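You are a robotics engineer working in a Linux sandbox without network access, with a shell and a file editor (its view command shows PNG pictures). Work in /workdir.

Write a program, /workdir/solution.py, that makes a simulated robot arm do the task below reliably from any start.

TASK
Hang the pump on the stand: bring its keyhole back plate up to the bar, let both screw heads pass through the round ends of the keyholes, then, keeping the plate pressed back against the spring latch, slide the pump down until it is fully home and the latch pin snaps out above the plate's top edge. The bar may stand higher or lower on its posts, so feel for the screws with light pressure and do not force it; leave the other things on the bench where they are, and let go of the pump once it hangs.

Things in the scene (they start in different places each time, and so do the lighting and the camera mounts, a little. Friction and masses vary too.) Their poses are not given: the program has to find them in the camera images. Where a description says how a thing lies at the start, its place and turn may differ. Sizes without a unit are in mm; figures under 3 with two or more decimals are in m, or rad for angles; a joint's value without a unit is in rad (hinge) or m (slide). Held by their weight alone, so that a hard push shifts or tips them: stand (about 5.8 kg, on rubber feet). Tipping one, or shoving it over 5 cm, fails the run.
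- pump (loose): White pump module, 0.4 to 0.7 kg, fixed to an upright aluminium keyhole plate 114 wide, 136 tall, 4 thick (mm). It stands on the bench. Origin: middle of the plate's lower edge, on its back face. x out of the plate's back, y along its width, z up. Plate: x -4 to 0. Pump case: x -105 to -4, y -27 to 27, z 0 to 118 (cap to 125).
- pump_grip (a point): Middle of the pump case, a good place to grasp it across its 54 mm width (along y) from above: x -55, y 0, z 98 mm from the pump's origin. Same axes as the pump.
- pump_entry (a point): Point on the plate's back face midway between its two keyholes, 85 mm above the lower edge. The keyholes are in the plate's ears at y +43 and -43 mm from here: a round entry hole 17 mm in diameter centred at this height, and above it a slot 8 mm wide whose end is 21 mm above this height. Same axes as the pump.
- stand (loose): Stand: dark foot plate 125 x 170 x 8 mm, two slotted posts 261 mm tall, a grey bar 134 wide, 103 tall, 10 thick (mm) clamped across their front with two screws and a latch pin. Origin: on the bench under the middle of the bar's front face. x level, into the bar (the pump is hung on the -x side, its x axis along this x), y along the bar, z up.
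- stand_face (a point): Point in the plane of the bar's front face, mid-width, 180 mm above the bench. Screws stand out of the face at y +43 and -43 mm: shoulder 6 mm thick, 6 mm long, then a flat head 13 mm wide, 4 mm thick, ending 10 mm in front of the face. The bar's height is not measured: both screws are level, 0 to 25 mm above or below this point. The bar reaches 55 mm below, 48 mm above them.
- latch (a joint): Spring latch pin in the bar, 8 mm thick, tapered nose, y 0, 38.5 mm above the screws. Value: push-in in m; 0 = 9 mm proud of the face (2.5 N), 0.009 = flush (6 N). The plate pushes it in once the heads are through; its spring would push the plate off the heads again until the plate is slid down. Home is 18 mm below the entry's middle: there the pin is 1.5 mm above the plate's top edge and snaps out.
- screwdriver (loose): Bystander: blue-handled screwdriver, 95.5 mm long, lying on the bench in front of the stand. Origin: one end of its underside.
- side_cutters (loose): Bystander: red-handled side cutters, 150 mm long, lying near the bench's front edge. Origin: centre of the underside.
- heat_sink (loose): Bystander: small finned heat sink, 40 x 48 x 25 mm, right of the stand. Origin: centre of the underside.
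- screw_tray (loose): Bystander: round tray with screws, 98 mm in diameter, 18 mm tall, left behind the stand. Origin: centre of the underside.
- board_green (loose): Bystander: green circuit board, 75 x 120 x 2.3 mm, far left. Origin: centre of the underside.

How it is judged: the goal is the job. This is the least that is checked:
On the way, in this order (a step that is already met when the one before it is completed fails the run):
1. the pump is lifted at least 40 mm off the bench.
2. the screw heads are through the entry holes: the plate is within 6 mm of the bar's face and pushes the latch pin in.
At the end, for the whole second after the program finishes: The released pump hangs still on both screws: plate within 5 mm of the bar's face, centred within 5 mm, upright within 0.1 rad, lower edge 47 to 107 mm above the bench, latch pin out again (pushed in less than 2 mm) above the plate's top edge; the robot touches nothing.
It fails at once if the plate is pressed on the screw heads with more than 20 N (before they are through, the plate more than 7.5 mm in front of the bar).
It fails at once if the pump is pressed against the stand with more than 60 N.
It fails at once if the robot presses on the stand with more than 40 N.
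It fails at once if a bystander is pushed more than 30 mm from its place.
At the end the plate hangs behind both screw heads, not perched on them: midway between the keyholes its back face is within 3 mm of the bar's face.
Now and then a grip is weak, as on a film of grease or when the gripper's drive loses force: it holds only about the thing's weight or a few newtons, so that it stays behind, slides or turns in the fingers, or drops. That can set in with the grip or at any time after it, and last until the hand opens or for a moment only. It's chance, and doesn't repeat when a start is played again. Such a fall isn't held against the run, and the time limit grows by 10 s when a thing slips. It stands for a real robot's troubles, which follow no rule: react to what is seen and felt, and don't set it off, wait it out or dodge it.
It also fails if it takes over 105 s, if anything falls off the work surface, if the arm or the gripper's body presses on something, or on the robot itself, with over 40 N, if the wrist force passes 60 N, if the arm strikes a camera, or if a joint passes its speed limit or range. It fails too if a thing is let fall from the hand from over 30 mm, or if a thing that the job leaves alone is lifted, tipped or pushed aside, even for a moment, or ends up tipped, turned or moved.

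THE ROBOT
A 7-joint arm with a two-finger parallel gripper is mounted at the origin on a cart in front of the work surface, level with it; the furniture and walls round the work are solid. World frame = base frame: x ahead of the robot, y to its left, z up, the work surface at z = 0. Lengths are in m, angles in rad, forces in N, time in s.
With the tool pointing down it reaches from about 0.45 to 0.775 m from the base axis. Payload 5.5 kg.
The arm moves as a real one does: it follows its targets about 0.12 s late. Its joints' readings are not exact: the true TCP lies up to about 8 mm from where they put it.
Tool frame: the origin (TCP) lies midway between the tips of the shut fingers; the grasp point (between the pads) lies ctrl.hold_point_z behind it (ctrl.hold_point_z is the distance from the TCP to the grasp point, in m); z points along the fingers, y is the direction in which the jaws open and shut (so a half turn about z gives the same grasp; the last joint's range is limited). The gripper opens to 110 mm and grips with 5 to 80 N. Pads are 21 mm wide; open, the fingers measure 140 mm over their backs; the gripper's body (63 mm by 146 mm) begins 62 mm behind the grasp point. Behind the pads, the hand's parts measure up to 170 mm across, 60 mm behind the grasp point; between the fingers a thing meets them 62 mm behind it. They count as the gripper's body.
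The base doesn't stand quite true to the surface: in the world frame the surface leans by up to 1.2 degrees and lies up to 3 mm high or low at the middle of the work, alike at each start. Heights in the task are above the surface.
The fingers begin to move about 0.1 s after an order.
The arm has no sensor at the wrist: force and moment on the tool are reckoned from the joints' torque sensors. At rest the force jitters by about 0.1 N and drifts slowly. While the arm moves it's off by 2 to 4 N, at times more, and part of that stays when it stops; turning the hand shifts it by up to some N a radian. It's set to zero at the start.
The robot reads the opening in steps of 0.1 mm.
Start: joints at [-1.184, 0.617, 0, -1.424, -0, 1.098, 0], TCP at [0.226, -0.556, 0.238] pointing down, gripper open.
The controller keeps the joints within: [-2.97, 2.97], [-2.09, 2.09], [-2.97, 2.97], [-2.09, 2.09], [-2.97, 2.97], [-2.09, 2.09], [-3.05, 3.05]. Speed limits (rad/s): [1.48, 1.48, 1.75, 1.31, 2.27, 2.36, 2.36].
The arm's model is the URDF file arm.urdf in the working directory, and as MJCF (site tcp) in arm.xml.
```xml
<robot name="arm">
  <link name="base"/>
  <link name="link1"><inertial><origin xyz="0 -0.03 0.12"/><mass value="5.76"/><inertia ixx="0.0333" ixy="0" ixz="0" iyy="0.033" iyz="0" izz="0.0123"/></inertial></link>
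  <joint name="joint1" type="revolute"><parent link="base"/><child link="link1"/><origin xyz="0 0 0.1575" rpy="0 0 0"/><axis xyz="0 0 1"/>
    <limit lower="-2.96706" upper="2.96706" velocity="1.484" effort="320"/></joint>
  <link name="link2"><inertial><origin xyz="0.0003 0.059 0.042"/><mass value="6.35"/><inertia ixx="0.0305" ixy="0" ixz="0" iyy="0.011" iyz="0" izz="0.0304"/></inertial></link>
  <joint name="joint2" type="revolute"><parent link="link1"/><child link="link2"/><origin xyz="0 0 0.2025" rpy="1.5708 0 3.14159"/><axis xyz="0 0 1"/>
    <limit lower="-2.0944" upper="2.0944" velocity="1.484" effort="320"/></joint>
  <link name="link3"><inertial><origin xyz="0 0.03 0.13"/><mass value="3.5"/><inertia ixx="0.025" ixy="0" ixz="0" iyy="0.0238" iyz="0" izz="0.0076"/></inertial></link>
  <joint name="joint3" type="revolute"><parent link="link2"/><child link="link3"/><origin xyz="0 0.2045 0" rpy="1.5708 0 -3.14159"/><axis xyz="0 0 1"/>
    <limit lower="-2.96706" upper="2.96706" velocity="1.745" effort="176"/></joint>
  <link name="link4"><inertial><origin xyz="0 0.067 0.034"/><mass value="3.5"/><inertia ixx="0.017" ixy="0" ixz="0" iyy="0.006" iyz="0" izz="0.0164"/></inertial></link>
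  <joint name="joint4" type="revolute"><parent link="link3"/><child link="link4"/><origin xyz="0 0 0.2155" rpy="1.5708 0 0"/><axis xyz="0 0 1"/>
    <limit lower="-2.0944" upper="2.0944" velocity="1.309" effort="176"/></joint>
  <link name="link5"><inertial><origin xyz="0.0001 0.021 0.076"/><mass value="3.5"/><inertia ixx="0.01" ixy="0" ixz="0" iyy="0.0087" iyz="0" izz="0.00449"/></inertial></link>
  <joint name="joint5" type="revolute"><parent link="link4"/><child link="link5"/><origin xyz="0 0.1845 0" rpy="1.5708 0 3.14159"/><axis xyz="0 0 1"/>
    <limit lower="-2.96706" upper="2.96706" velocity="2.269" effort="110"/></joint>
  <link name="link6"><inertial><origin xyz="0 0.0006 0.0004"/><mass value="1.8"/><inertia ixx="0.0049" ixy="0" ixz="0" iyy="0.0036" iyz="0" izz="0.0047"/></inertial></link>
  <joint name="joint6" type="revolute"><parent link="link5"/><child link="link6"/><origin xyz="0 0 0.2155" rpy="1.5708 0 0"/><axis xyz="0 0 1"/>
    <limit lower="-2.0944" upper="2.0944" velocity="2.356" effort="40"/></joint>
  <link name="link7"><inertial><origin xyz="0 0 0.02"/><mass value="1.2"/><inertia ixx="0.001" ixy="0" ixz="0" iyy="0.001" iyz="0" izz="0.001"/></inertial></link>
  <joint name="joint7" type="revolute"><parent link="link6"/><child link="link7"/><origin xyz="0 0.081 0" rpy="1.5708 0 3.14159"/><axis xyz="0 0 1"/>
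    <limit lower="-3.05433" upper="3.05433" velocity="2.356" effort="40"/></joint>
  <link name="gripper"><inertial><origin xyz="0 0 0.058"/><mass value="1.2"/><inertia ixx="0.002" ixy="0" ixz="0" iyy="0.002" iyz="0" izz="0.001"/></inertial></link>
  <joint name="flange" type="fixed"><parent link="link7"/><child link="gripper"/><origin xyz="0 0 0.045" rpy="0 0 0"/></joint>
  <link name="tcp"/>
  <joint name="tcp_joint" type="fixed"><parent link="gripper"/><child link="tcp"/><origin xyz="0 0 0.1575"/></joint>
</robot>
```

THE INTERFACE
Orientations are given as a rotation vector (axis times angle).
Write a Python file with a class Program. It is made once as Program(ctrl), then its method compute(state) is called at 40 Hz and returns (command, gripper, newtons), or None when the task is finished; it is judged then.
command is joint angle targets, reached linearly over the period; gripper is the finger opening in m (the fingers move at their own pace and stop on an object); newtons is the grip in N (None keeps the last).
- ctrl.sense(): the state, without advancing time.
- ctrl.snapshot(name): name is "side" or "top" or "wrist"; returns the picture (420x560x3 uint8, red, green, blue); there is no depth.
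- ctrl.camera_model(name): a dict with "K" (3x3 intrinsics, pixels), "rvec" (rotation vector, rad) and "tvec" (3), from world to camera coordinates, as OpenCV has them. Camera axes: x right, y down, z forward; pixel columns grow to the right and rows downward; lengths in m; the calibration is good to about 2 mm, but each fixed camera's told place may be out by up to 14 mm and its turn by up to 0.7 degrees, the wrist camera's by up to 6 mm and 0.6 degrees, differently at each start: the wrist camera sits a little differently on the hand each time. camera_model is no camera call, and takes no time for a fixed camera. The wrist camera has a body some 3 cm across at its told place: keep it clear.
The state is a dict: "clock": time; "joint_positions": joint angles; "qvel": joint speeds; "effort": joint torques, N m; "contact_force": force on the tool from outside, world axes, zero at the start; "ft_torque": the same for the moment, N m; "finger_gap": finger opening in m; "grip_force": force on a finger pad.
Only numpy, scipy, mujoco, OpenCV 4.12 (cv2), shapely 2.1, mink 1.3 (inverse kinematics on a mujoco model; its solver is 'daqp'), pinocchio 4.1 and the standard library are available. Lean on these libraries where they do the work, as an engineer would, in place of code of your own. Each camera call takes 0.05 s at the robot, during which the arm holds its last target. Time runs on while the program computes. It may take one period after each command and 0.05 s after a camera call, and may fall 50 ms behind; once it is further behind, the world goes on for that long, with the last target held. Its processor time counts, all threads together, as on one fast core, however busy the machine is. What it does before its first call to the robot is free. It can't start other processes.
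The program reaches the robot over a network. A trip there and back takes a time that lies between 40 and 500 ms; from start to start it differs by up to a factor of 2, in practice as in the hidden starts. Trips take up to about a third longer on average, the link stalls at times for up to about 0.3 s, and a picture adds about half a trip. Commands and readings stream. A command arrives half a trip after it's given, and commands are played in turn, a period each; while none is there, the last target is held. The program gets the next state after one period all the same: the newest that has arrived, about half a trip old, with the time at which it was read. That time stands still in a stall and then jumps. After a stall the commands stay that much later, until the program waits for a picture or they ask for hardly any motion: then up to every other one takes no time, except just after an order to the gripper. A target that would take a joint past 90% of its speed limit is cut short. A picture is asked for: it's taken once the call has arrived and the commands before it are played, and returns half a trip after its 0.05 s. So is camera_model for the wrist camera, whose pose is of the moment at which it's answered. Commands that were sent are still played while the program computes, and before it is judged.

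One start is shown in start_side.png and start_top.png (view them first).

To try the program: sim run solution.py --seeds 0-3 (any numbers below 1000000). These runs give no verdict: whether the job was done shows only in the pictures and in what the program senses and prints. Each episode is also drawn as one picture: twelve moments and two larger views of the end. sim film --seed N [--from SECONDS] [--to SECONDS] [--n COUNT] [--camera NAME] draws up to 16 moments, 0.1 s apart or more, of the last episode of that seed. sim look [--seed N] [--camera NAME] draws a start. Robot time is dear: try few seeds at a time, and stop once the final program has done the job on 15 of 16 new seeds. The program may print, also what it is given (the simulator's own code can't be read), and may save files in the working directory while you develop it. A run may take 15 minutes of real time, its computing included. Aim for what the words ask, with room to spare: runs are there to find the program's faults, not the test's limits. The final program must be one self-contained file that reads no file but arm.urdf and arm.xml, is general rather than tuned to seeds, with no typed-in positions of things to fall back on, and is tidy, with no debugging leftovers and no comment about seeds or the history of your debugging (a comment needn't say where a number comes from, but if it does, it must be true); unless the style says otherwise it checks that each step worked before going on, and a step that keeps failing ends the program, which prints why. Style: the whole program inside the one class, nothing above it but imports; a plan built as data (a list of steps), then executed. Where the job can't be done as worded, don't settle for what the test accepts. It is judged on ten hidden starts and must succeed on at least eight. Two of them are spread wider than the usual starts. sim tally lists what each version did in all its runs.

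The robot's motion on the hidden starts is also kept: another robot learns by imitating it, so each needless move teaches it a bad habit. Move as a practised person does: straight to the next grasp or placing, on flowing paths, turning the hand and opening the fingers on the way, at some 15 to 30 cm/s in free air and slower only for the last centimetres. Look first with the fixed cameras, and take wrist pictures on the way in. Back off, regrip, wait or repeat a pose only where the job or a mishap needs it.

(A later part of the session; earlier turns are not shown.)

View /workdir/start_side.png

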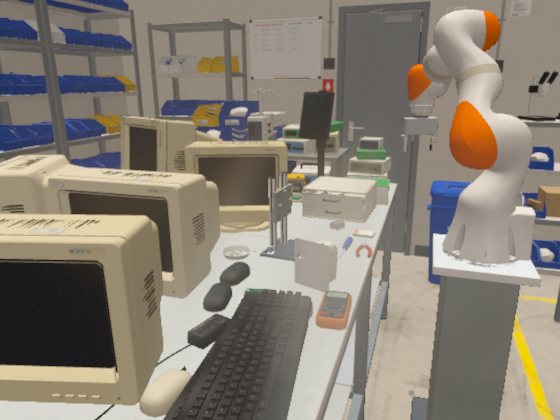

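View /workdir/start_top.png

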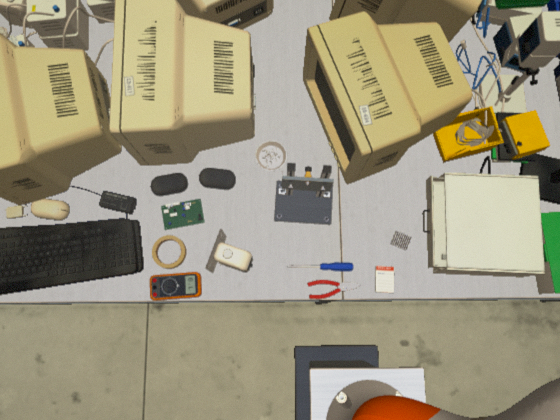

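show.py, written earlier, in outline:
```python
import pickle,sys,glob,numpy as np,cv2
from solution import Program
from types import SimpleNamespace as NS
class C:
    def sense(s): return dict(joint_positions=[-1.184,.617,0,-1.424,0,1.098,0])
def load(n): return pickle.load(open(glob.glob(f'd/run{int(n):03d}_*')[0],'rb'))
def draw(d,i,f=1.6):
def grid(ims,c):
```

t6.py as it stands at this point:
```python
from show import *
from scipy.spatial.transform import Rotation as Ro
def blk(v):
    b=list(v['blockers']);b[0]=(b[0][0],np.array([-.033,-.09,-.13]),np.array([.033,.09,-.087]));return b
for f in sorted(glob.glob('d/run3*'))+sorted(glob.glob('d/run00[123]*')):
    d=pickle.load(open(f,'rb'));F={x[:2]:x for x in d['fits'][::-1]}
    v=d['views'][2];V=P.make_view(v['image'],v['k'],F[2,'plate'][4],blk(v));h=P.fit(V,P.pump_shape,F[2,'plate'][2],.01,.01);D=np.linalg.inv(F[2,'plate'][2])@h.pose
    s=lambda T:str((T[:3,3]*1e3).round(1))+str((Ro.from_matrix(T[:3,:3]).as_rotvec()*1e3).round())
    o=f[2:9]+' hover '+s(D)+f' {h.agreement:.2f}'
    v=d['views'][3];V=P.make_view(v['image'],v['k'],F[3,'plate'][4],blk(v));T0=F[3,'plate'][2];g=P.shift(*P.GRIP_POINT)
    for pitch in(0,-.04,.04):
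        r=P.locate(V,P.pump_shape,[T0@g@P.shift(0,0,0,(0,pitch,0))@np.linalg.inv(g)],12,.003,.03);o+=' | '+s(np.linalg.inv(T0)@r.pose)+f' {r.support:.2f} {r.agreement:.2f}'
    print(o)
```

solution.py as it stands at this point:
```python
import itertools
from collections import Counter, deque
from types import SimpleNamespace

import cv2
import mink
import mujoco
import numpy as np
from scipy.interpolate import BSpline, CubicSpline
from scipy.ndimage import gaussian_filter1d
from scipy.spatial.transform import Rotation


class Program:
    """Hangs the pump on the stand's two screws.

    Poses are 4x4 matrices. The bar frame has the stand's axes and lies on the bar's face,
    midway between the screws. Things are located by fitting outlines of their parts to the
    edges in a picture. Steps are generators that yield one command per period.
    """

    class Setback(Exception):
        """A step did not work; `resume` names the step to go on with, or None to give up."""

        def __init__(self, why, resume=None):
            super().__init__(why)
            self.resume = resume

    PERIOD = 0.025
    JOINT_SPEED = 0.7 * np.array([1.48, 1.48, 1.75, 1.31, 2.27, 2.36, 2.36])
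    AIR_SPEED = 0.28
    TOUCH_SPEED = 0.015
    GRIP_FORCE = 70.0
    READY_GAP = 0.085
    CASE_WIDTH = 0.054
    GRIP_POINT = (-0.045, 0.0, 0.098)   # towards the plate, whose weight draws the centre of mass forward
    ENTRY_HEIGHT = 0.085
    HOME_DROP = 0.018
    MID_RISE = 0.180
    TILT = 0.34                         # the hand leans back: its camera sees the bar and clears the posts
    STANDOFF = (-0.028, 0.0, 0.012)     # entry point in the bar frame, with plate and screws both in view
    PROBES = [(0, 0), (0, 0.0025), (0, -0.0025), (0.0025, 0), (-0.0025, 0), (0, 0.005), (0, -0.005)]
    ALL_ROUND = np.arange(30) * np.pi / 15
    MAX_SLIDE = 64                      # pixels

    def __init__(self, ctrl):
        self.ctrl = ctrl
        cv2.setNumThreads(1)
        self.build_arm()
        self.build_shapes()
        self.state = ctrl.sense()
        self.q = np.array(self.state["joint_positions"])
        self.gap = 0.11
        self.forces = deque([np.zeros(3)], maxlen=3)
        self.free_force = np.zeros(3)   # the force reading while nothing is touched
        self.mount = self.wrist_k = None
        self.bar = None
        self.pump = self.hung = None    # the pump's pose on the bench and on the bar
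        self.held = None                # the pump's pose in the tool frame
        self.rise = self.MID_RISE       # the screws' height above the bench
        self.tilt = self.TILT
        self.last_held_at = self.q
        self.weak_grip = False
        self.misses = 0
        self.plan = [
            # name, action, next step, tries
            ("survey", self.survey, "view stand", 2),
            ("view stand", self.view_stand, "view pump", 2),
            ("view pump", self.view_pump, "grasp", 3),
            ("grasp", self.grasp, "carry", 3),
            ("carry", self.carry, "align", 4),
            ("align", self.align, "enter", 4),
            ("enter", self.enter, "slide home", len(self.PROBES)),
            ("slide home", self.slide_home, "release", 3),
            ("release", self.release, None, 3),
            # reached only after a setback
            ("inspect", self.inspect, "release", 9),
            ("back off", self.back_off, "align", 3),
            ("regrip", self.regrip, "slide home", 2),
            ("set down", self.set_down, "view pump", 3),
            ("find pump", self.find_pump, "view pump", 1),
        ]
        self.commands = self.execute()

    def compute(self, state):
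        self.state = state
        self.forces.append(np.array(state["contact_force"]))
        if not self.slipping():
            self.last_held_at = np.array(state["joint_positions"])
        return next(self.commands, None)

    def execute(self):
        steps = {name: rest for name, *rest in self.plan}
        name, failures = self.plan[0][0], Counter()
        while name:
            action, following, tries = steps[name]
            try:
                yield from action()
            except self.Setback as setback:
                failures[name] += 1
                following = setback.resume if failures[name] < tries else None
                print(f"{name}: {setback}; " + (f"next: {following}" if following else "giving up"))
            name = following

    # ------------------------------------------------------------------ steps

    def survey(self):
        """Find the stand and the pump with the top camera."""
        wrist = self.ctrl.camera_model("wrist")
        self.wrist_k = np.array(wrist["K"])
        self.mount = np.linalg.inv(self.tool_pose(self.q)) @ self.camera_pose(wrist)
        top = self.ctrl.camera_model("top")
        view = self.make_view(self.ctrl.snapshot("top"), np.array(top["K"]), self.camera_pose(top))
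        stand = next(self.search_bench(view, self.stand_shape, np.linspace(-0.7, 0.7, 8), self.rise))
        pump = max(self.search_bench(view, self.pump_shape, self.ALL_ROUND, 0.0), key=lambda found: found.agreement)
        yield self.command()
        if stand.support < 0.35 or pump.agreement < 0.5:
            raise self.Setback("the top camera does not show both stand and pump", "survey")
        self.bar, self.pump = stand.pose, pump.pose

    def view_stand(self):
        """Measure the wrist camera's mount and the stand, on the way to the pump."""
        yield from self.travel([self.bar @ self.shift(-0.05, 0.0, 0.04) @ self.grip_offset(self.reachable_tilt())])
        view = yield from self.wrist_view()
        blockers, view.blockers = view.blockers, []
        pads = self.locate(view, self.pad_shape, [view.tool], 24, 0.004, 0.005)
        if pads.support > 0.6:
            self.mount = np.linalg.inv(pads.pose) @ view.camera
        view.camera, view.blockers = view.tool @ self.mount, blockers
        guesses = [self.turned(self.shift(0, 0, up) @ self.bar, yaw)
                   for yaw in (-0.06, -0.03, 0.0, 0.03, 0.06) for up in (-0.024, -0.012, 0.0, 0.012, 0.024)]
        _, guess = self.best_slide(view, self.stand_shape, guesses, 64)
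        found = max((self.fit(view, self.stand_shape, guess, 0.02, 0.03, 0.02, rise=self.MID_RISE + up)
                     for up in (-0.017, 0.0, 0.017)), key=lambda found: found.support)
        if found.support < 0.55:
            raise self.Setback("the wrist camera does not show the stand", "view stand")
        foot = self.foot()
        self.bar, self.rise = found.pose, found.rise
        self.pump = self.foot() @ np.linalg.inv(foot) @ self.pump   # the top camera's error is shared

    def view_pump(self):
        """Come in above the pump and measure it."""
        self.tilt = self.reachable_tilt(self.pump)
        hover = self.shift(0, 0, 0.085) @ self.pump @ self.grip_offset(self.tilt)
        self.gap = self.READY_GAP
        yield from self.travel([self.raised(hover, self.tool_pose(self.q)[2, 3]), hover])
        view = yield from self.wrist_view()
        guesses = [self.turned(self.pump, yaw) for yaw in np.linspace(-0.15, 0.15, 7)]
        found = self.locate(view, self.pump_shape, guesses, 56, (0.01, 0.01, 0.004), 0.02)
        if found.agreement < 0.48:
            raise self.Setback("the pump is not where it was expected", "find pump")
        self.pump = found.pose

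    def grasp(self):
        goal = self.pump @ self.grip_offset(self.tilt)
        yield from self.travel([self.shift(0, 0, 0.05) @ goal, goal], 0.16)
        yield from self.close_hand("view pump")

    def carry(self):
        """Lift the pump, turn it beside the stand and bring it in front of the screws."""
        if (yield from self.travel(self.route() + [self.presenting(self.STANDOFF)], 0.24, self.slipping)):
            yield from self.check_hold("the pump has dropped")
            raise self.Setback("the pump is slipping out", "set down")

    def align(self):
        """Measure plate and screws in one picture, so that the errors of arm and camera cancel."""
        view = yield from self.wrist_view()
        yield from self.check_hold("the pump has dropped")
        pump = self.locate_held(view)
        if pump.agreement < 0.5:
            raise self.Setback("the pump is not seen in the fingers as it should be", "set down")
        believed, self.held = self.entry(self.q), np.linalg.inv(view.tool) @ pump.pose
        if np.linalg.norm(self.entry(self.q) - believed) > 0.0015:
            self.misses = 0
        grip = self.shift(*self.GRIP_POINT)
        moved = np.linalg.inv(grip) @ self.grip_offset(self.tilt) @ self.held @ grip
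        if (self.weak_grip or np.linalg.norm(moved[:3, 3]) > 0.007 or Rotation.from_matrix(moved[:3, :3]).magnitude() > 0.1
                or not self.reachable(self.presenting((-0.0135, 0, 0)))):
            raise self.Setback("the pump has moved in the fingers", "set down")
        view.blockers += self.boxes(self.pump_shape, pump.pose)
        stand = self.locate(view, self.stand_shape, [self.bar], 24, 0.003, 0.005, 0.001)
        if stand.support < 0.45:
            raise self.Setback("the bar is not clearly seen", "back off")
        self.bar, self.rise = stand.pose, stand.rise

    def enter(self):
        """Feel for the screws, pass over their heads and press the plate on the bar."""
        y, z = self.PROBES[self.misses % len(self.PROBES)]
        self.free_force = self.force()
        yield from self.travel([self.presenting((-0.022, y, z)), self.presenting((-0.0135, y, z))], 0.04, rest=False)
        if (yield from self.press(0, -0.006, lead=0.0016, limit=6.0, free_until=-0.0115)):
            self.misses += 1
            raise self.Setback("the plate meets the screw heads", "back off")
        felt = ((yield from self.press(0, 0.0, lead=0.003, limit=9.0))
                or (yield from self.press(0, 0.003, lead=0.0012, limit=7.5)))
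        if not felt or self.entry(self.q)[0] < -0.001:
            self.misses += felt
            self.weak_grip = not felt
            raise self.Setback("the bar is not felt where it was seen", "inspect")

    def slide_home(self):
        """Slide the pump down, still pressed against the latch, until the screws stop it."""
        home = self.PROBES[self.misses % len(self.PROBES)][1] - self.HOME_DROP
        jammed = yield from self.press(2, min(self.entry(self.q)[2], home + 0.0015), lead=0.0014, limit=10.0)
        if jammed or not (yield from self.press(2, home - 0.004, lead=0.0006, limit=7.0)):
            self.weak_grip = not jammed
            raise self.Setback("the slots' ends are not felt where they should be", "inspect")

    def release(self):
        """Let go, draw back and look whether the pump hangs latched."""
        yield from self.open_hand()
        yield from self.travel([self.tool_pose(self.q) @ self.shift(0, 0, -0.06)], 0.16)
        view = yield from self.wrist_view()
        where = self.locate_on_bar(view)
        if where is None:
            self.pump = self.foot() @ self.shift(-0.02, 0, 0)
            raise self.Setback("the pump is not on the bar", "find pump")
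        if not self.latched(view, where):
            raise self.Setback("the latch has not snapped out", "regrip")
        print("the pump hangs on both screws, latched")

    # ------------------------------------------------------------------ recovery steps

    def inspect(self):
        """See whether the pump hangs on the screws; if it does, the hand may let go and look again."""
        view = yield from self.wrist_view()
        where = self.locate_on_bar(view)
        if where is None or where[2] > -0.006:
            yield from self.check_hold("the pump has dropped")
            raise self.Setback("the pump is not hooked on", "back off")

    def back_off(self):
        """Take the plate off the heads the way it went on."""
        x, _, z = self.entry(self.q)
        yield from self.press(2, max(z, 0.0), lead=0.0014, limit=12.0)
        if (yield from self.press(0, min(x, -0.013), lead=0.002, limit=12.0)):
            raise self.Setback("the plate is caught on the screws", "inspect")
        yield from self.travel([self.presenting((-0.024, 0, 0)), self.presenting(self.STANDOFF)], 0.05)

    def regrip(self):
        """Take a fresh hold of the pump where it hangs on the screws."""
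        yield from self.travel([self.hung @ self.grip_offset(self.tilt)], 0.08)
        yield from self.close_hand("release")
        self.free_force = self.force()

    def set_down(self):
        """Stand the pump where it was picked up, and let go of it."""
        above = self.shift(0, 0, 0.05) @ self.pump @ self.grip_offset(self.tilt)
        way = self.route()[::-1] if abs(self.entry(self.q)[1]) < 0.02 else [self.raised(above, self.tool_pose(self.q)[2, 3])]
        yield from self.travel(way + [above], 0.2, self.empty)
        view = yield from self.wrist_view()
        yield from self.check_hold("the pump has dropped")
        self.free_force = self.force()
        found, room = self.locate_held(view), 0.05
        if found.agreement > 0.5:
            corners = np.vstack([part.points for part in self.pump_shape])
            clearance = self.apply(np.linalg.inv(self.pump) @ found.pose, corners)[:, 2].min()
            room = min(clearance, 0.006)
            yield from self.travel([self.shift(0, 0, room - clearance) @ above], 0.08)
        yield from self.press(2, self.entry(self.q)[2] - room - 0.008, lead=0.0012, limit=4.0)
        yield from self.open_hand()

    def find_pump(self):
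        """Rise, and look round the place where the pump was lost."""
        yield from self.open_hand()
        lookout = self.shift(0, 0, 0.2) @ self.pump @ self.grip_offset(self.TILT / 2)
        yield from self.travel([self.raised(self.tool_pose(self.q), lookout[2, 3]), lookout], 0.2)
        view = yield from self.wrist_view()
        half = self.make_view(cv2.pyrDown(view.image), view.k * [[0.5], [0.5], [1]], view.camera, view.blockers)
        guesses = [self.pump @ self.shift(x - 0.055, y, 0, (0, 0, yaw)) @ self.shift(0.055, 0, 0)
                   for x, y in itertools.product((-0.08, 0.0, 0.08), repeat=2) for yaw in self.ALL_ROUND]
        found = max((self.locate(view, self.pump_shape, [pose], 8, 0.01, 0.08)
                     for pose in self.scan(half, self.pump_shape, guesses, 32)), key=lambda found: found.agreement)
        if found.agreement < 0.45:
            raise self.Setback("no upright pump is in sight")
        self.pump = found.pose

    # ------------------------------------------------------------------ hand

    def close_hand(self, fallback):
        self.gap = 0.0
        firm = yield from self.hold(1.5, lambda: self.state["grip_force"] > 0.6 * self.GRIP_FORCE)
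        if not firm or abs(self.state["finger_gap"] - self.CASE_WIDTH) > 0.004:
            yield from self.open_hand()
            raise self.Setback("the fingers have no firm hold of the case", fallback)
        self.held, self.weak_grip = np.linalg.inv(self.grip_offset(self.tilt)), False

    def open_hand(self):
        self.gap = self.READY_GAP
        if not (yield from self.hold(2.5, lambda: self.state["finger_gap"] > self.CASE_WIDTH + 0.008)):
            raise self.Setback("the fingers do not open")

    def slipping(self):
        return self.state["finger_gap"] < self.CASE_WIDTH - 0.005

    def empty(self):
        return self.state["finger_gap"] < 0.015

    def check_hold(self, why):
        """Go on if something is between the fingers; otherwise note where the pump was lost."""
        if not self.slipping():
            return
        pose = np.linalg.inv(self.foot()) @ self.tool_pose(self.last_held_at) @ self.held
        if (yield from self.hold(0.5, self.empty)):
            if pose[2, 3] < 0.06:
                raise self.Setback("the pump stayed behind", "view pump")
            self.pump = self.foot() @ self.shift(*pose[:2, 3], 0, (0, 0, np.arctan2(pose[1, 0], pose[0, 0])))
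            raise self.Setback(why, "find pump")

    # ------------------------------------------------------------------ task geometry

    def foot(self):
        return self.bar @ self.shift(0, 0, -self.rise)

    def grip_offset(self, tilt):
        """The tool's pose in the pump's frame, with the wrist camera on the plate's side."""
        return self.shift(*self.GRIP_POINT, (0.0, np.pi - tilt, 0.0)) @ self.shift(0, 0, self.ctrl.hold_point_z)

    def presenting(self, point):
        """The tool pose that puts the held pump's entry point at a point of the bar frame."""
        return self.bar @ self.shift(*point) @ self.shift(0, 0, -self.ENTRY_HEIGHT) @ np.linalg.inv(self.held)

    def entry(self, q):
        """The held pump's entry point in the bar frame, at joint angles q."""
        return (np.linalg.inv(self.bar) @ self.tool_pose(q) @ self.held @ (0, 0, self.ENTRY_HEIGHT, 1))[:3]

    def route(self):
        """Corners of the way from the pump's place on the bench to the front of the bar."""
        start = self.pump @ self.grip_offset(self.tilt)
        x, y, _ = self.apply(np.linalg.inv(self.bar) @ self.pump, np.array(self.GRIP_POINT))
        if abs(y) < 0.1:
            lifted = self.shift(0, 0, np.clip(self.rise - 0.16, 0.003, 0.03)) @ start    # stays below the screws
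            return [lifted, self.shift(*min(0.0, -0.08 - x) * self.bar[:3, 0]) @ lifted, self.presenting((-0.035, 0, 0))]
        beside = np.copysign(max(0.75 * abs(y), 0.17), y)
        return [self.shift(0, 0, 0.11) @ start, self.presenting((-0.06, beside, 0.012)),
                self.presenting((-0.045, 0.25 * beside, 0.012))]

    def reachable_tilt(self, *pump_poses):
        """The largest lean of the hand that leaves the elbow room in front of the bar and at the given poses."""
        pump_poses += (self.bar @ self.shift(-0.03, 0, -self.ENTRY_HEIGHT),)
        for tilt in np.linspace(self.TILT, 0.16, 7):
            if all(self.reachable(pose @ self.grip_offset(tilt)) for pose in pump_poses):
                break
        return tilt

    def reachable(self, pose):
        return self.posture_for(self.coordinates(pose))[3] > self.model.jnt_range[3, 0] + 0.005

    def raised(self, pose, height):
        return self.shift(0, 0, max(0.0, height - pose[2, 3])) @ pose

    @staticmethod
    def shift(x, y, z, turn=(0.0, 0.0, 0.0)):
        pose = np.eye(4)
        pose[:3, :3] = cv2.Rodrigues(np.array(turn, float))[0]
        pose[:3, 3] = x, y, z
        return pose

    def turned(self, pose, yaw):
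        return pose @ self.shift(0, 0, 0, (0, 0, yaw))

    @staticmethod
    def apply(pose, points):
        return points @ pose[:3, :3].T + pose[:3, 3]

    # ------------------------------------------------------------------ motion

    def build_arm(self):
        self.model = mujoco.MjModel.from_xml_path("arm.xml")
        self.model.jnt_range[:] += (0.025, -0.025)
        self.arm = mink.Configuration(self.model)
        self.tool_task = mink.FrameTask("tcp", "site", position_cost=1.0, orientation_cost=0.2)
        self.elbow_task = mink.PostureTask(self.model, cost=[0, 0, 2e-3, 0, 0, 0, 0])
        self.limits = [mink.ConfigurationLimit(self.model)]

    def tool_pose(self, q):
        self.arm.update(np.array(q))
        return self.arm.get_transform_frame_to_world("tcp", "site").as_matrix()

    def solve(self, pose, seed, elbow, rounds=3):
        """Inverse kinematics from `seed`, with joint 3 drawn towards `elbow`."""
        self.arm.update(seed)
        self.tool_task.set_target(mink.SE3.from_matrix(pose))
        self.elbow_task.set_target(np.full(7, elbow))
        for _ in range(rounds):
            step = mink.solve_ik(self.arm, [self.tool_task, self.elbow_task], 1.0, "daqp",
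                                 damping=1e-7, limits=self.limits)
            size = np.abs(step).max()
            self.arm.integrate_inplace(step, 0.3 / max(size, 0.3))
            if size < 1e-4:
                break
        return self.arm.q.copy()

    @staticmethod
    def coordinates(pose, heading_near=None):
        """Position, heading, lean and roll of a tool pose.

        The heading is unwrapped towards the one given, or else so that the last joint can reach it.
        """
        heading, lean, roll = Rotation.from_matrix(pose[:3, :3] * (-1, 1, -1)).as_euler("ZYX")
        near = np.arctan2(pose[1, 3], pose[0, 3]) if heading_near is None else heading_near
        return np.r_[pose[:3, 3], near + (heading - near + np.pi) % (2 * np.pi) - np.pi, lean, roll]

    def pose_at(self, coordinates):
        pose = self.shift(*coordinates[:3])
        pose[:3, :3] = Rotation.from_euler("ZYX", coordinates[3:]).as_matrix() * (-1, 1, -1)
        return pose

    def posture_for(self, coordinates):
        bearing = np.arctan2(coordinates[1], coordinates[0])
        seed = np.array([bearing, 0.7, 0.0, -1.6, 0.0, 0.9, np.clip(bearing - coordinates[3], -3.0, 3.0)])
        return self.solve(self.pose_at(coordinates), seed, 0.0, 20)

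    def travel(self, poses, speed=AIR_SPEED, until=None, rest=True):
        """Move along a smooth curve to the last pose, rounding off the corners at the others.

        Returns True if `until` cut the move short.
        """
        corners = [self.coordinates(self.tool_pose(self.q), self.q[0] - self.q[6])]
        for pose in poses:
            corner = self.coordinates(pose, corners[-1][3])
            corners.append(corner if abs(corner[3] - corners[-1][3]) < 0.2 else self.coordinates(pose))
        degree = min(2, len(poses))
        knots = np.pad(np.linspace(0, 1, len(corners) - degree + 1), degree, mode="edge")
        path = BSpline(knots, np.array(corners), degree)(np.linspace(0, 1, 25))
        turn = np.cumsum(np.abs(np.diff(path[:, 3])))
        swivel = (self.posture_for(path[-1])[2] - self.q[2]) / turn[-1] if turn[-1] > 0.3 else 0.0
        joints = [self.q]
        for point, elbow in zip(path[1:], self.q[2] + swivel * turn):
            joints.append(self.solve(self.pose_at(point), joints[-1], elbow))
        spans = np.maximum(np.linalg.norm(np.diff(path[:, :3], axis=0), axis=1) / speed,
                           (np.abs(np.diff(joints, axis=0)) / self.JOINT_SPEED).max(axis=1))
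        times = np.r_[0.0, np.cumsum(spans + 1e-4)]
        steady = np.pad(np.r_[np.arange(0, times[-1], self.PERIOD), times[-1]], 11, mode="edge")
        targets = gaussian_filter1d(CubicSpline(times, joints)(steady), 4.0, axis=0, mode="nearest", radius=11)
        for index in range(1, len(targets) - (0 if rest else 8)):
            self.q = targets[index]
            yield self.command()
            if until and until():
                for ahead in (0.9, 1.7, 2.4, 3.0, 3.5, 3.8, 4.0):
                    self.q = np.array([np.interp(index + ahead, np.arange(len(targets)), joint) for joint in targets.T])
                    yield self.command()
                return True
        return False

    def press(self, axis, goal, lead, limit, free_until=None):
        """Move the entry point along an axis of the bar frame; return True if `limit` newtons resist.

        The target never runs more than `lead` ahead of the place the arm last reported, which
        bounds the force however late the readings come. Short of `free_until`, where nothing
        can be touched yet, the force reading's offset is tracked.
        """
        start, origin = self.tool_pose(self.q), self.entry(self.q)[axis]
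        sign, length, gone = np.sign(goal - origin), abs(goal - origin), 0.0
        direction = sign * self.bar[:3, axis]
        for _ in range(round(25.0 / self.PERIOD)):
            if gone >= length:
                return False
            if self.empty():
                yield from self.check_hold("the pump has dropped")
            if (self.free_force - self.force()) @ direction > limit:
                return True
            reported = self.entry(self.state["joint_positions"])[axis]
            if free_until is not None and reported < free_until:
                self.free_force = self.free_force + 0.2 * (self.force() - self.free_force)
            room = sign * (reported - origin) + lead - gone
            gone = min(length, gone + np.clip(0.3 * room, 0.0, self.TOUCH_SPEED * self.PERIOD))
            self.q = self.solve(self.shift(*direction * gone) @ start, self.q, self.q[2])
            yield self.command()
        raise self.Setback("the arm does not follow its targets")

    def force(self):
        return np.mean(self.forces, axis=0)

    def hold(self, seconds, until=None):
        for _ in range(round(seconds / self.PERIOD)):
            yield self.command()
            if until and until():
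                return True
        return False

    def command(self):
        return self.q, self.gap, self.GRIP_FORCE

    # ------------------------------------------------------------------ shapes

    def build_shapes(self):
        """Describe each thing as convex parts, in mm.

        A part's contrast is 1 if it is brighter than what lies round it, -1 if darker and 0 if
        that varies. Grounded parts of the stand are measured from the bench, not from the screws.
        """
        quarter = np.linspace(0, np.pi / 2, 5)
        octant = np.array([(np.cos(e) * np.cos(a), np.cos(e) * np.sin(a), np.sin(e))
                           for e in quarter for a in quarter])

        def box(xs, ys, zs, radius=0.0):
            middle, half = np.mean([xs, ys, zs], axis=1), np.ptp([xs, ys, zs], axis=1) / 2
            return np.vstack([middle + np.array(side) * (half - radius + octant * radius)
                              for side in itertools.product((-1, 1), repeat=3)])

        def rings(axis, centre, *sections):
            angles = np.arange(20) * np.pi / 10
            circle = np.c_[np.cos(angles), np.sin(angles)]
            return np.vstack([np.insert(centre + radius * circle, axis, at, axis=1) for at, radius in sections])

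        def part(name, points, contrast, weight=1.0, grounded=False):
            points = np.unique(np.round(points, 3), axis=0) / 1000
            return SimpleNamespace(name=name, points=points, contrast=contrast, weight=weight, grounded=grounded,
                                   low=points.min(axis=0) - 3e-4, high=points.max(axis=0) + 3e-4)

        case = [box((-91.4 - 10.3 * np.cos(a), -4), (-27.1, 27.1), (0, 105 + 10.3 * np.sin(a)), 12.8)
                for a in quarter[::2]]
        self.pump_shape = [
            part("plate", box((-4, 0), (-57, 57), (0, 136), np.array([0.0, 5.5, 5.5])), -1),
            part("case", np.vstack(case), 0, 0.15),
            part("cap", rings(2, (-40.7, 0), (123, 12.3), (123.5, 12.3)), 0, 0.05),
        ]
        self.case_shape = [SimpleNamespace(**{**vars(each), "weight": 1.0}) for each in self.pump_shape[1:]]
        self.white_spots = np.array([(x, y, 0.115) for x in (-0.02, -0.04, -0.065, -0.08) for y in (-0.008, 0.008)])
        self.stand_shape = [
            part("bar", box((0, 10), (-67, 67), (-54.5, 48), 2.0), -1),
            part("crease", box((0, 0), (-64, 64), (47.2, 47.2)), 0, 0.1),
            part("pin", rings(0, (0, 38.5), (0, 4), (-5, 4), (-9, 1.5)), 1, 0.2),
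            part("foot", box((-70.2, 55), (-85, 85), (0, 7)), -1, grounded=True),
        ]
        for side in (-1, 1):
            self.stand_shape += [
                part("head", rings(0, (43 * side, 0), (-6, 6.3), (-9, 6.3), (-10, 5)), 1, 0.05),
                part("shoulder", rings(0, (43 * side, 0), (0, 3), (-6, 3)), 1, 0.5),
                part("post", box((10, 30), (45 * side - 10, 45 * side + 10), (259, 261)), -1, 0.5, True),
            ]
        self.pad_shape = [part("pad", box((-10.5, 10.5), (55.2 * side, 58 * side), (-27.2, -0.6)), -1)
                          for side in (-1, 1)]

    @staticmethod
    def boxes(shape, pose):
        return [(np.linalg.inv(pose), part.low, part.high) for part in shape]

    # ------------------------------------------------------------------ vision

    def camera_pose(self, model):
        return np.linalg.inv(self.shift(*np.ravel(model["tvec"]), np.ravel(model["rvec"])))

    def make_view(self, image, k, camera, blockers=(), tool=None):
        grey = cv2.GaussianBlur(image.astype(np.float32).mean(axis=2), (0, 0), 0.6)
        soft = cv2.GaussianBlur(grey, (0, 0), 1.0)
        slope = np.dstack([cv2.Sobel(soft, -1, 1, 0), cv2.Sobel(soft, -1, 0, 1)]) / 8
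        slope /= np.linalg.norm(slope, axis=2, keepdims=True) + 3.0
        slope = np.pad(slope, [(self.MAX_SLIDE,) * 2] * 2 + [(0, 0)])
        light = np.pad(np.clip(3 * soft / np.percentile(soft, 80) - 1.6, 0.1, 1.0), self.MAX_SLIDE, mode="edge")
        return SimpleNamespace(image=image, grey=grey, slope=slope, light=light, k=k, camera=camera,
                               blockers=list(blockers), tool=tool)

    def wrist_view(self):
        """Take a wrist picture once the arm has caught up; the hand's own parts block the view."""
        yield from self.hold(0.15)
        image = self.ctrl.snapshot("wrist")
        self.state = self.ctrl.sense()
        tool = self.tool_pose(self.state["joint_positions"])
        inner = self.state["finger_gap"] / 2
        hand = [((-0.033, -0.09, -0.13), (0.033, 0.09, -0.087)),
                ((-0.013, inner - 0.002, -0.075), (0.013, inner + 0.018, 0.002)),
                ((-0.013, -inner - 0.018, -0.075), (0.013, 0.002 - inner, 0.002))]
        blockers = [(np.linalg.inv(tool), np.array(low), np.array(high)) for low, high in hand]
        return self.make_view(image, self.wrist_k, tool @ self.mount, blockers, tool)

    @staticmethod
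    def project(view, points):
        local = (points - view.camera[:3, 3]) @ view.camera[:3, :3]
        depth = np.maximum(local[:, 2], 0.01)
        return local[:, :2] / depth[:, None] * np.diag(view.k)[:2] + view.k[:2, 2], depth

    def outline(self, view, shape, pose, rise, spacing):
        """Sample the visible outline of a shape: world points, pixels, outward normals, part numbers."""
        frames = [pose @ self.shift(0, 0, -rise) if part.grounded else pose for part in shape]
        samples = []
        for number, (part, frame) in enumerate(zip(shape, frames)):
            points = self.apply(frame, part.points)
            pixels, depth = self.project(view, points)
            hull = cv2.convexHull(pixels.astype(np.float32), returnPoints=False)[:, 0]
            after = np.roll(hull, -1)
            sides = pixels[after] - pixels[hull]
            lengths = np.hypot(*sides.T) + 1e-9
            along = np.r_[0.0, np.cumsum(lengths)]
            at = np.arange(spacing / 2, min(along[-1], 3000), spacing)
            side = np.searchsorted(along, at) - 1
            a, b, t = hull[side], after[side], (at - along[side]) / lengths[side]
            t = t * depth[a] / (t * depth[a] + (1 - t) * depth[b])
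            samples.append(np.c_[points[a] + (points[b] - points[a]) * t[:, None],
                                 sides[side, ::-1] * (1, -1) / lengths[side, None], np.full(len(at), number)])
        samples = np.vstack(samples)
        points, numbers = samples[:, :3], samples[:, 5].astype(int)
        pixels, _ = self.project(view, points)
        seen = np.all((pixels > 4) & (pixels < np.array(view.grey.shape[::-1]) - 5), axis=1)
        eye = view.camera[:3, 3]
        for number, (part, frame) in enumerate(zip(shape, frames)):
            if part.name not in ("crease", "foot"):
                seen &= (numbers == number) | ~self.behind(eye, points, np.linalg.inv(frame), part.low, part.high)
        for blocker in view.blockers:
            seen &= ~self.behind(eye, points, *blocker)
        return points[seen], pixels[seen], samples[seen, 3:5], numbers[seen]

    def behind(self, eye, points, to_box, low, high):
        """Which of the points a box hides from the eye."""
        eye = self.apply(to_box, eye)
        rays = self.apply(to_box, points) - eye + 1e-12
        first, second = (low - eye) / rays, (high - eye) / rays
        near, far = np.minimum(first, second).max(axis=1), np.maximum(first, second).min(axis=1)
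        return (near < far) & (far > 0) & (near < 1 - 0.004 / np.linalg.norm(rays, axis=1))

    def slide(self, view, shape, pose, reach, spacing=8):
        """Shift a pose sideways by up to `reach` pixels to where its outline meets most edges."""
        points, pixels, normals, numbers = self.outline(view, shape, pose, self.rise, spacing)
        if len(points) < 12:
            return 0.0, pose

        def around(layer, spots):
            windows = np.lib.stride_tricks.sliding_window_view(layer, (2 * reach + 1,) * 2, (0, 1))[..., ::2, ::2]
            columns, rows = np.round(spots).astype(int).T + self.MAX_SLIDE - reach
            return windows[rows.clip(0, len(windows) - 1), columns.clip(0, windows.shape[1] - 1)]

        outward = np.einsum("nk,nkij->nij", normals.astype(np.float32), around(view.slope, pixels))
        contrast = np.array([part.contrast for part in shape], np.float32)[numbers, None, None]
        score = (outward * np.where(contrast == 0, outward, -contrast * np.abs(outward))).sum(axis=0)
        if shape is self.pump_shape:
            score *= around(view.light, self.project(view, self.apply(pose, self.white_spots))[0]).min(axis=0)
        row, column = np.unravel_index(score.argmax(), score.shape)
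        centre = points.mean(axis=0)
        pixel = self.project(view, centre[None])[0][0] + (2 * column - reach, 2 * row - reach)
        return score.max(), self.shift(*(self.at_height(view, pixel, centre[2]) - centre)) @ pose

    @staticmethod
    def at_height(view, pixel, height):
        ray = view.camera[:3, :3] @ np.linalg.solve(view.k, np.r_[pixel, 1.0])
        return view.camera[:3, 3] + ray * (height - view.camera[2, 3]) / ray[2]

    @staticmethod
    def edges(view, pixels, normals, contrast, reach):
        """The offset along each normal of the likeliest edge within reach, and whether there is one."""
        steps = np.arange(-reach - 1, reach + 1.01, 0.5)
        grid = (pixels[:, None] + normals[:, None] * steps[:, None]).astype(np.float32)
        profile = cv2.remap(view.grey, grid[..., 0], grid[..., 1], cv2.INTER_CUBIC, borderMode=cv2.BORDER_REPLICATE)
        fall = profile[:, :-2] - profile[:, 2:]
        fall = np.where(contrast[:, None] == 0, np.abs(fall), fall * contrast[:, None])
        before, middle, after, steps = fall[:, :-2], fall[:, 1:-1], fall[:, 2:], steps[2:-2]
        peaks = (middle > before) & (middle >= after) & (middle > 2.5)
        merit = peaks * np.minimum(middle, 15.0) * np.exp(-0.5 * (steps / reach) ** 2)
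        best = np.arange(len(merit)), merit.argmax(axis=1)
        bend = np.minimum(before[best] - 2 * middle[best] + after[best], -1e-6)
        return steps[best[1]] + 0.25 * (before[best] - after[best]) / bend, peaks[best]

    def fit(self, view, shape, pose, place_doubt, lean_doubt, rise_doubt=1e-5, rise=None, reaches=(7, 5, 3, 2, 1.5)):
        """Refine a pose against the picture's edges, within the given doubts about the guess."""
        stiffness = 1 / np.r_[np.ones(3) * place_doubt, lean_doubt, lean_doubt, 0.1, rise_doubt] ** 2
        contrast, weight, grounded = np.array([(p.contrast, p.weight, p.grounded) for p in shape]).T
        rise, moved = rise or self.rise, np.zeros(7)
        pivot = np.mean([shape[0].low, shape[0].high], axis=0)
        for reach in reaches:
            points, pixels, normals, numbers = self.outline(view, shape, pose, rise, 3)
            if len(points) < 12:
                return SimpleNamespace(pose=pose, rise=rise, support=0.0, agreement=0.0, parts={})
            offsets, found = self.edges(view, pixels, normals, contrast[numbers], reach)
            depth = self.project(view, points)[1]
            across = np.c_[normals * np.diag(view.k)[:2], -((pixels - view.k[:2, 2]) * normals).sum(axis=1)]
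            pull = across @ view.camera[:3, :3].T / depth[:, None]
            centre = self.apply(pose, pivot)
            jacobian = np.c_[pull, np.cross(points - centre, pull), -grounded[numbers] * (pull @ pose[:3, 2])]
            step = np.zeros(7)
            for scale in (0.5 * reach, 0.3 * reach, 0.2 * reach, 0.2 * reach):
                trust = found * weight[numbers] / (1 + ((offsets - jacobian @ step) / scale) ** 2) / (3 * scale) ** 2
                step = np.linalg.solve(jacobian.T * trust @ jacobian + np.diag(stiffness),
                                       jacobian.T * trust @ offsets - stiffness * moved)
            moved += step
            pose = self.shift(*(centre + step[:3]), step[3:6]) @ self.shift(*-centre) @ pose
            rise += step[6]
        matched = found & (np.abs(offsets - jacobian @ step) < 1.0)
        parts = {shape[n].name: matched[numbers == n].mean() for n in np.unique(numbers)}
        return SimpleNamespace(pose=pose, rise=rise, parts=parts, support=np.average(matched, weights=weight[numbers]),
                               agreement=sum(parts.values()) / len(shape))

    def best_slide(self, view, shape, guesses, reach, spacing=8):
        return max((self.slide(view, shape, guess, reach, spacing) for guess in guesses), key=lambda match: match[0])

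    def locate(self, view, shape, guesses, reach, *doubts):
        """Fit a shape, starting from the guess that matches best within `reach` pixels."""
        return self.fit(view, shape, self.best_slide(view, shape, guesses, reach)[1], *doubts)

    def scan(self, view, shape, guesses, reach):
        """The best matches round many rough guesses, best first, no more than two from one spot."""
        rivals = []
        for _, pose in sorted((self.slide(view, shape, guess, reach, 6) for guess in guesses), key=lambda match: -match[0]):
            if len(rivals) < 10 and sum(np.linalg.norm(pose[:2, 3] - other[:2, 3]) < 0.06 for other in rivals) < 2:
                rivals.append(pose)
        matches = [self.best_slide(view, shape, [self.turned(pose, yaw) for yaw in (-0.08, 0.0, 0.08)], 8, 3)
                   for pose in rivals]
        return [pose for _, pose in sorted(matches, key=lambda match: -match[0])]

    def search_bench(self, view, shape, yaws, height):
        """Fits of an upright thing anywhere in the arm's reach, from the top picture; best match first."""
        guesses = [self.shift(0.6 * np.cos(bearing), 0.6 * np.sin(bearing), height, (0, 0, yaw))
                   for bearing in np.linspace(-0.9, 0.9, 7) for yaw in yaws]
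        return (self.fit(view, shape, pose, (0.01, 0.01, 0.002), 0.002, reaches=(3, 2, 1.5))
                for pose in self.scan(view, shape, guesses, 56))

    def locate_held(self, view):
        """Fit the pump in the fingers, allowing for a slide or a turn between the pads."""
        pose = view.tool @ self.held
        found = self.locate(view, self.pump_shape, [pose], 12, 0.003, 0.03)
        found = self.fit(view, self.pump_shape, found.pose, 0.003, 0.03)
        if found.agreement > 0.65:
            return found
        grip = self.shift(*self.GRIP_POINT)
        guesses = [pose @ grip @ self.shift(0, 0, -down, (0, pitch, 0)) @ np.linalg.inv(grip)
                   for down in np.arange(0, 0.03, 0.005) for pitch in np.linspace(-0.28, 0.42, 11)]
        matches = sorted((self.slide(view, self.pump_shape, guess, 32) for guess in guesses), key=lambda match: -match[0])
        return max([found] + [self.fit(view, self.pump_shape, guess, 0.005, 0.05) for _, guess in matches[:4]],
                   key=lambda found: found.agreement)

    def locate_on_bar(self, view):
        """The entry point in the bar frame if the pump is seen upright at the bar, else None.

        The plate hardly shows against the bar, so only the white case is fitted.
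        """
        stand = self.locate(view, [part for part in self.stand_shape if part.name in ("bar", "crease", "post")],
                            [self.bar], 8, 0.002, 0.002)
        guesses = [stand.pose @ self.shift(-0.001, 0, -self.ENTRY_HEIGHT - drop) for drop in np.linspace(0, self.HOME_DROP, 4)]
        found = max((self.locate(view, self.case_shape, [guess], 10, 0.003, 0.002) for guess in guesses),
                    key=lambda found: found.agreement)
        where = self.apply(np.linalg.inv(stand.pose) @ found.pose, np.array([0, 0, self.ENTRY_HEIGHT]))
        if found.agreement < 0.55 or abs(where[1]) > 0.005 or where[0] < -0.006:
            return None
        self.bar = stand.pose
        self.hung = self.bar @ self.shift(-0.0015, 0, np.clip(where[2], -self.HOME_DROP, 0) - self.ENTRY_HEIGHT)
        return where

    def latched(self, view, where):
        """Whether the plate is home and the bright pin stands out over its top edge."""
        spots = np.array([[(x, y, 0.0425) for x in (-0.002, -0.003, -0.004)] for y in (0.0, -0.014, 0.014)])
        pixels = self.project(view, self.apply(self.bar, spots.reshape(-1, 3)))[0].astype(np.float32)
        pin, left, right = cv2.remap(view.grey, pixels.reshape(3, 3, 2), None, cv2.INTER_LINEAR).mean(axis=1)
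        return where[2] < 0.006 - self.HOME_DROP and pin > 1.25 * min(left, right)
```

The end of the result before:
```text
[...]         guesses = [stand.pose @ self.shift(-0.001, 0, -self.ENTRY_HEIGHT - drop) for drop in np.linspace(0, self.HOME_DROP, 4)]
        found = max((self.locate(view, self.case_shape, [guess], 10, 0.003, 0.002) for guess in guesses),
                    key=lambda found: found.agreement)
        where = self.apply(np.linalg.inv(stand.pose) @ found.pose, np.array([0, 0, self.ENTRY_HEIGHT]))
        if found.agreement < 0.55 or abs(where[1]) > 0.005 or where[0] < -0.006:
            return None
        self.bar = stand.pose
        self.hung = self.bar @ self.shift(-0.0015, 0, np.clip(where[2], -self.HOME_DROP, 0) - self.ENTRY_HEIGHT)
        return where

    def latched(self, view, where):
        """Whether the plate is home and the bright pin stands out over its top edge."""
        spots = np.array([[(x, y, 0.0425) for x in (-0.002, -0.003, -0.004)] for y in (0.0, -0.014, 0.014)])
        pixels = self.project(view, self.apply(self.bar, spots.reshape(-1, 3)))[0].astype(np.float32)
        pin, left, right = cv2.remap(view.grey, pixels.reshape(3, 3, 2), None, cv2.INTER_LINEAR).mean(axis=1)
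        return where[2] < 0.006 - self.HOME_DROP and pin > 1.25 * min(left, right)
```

```bash
cd /workdir; export OMP_NUM_THREADS=1 OPENBLAS_NUM_THREADS=1; python - <<'E'
exec(open('ed.py').read())
rep('''    def scan(self''','''    def locate_pump(self, view, guesses, reach, *doubts):
        """Like locate, but from several distances, since few edges tell how far away the pump is."""
        pose = self.best_slide(view, self.pump_shape, guesses, reach)[1]
        ray = view.camera[:3, 3] - self.apply(pose, np.array([-0.01, 0.0, 0.13]))
        fits = [self.fit(view, self.pump_shape, self.shift(*ray * nearer / np.linalg.norm(ray)) @ pose, *doubts)
                for nearer in (-0.005, 0.0, 0.005)]
        best = max(fits, key=lambda found: found.support + found.agreement)
        return self.fit(view, self.pump_shape, best.pose, *doubts)

    def scan(self''')
rep('''        found = self.locate(view, self.pump_shape, [pose], 12, 0.003, 0.03)
        found = self.fit(view, self.pump_shape, found.pose, 0.003, 0.03)
''','''        found = self.locate_pump(view, [pose], 12, 0.004, 0.03)
''')
rep("self.locate(view, self.pump_shape, guesses, 56, (0.01, 0.01, 0.004), 0.02)","self.locate_pump(view, guesses, 56, (0.01, 0.01, 0.004), 0.02)")
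rep("self.shift(*min(0.0, -0.08 - x) * self.bar[:3, 0]) @ lifted, self.presenting((-0.035, 0, 0))]","self.shift(*min(0.0, -0.09 - x) * self.bar[:3, 0]) @ lifted, self.presenting((-0.05, 0, 0))]")
a=s.index("        grip = self.shift(*self.GRIP_POINT)\n        moved");b=s.index("            raise self.Setback(\"the pump has moved")
s=s[:a]+'''        if self.weak_grip or not self.sits_well():
'''+s[b:]
rep('''    def check_hold(''','''    def sits_well(self):
        """Whether the pump lies near enough to the intended grip to be hung as it is."""
        grip = self.shift(*self.GRIP_POINT)
        moved = np.linalg.inv(grip) @ self.grip_offset(self.tilt) @ self.held @ grip
        return (np.linalg.norm(moved[:3, 3]) < 0.008 and Rotation.from_matrix(moved[:3, :3]).magnitude() < 0.1
                and self.reachable(self.presenting((-0.0135, 0, 0))))

    def check_hold(''')
save()
E
cat > t10.py <<'E'
from show import *
from scipy.spatial.transform import Rotation as Ro
import time
s=lambda T:str((T[:3,3]*1e3).round(1))+str((Ro.from_matrix(T[:3,:3]).as_rotvec()*1e3).round())
for f in sorted(glob.glob('d/run3[89]*'))+sorted(glob.glob('d/run4*')):
    d=pickle.load(open(f,'rb'));F={x[:2]:x for x in d['fits'] if not (x[1]=='plate' and sum(y[:2]==x[:2] for y in d['fits'])>2)}
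    L=np.array([r for _,r in d['log']]);res=[]
    for v in d['views'][1:]:
        if v['tool'] is not None:
            i=np.searchsorted(L[:,0],v['t']-.02)-1;res.append(round(float(np.linalg.norm(L[i,-3:]-v['tool'][:3,3])*1e3),1))
    for n,v in enumerate(d['views']):
        if v['stage']=='align' and ((n,'plate') in F or '4243' in f):
            _,_,T,_,cam=[x for x in d['fits'] if x[:2]==(n,'plate')][1];V=P.make_view(v['image'],v['k'],cam,v['blockers'],v['tool']);o=f[2:9]
            for dv in((0,0,0),(0.002,0,.007),(-.002,.001,-.007)):
                P.held=np.linalg.inv(v['tool'])@T@P.shift(*dv);t=time.time();r=P.locate_held(V);o+=' | '+s(np.linalg.inv(T)@r.pose)+f' {r.agreement:.2f}'
            print(o,round(time.time()-t,2),res[:4])
E
python t10.py
```

```text
run3842 | [-0. -0. -0.][-0.  0.  0.] 0.83 | [-0. -0. -0.][-0.  0. -0.] 0.82 | [-0. -0. -0.][-0.  0. -0.] 0.82 0.07 [0.0, 0.1, 0.3, 0.0]
run3862 | [ 0. -0. -0.][-0. -0. -0.] 0.76 | [ 0. -0. -0.][-0. -0. -0.] 0.76 | [-0. -0. -0.][-0.  0. -0.] 0.77 0.07 [0.1, 0.0, 0.3, 0.0]
run3882 | [ 0.  -0.1 -0. ][-1. -0. -0.] 0.79 | [ 0. -0.  0.][-0. -0. -0.] 0.80 | [0. 0. 0.][ 0. -0. -0.] 0.80 0.07 [0.0, 0.0, 0.3, 0.0]
run3903 | [-0.  0.  0.][0. 0. 0.] 0.71 | [ 0.  0. -0.][ 0. -0.  0.] 0.72 | [ 0. -0. -0.][-0. -0. -0.] 0.71 0.07 [0.0, 0.0, 0.3, 0.0]
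run4005 | [ 0. -0. -0.][-0. -0.  0.] 0.79 | [-0. -0. -0.][-0.  0. -0.] 0.79 | [-0. -0.  0.][-0.  0.  0.] 0.78 0.07 [0.0, 0.0, 0.0, 0.0]
run4025 | [-0.  -0.1  0. ][-1.  0. -0.] 0.77 | [-0. -0.  0.][ 0.  0. -0.] 0.78 | [-0.  -0.1  0. ][-1.  0. -0.] 0.76 0.06 [0.0, 0.1, 0.4, 0.4]
run4045 | [-0.  0.  0.][ 0.  0. -0.] 0.75 | [-0.  0.  0.][0. 0. 0.] 0.74 | [ 0. -0. -0.][-0. -0. -0.] 0.75 0.07 [0.0, 0.0, 0.3, 0.0]
run4065 | [ 0. -0.  0.][-0. -0. -0.] 0.80 | [-0.  0.  0.][0. 0. 0.] 0.80 | [-0. -0. -0.][-0.  0. -0.] 0.79 0.07 [0.0, 0.0, 0.3]
run4142 | [ 0. -0. -0.][-0. -0. -0.] 0.77 | [ 0. -0. -0.][-0. -0. -0.] 0.76 | [ 0. -0.  0.][-0. -0. -0.] 0.76 0.07 [0.0, 0.0, 0.3, 0.0]
run4162 | [ 0. -0. -0.][-0. -0. -0.] 0.75 | [-0. -0.  0.][-0.  0. -0.] 0.75 | [-0. -0.  0.][-0.  0. -0.] 0.75 0.07 [0.0, 0.0, 0.3, 1.1]
run4162 | [0. 0. 0.][ 0. -0.  0.] 0.74 | [0. 0. 0.][ 0. -0.  0.] 0.74 | [ 0. -0. -0.][-0. -0. -0.] 0.73 0.07 [0.0, 0.0, 0.3, 1.1]
run4162 | [-0. -0. -0.][-0.  0. -0.] 0.75 | [-0. -0. -0.][-0.  0. -0.] 0.75 | [-0. -0. -0.][-0.  0. -0.] 0.75 0.07 [0.0, 0.0, 0.3, 1.1]
run4182 | [-0.  0.  0.][0. 0. 0.] 0.81 | [0. 0. 0.][-0. -0. -0.] 0.80 | [0. 0. 0.][ 0. -0.  0.] 0.81 0.07 [0.0, 0.0, 0.3, 0.3]
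run4182 | [-0.  -0.1 -0. ][-1.  0. -0.] 0.74 | [ 0. -0. -0.][-0. -0. -0.] 0.73 | [-0.  -0.1 -0. ][-1.  0. -0.] 0.74 0.07 [0.0, 0.0, 0.3, 0.3]
run4243 | [-0.  0.  0.][0. 0. 0.] 0.77 | [-0.  0. -0.][ 0.  0. -0.] 0.77 | [-0.  0.  0.][0. 0. 0.] 0.77 0.07 [0.0, 0.0, 0.3, 0.0]
run4243 | [0.  0.1 0. ][ 1. -0.  0.] 0.80 | [0.  0.1 0. ][ 1. -0.  0.] 0.79 | [0.  0.1 0.1][ 1. -0.  0.] 0.79 0.07 [0.0, 0.0, 0.3, 0.0]
run4243 | [0.2 0.3 1.1][ 6. -3.  1.] 0.80 | [0.2 0.3 1. ][ 6. -3.  1.] 0.80 | [0.2 0.3 1. ][ 6. -3.  1.] 0.80 0.07 [0.0, 0.0, 0.3, 0.0]
```

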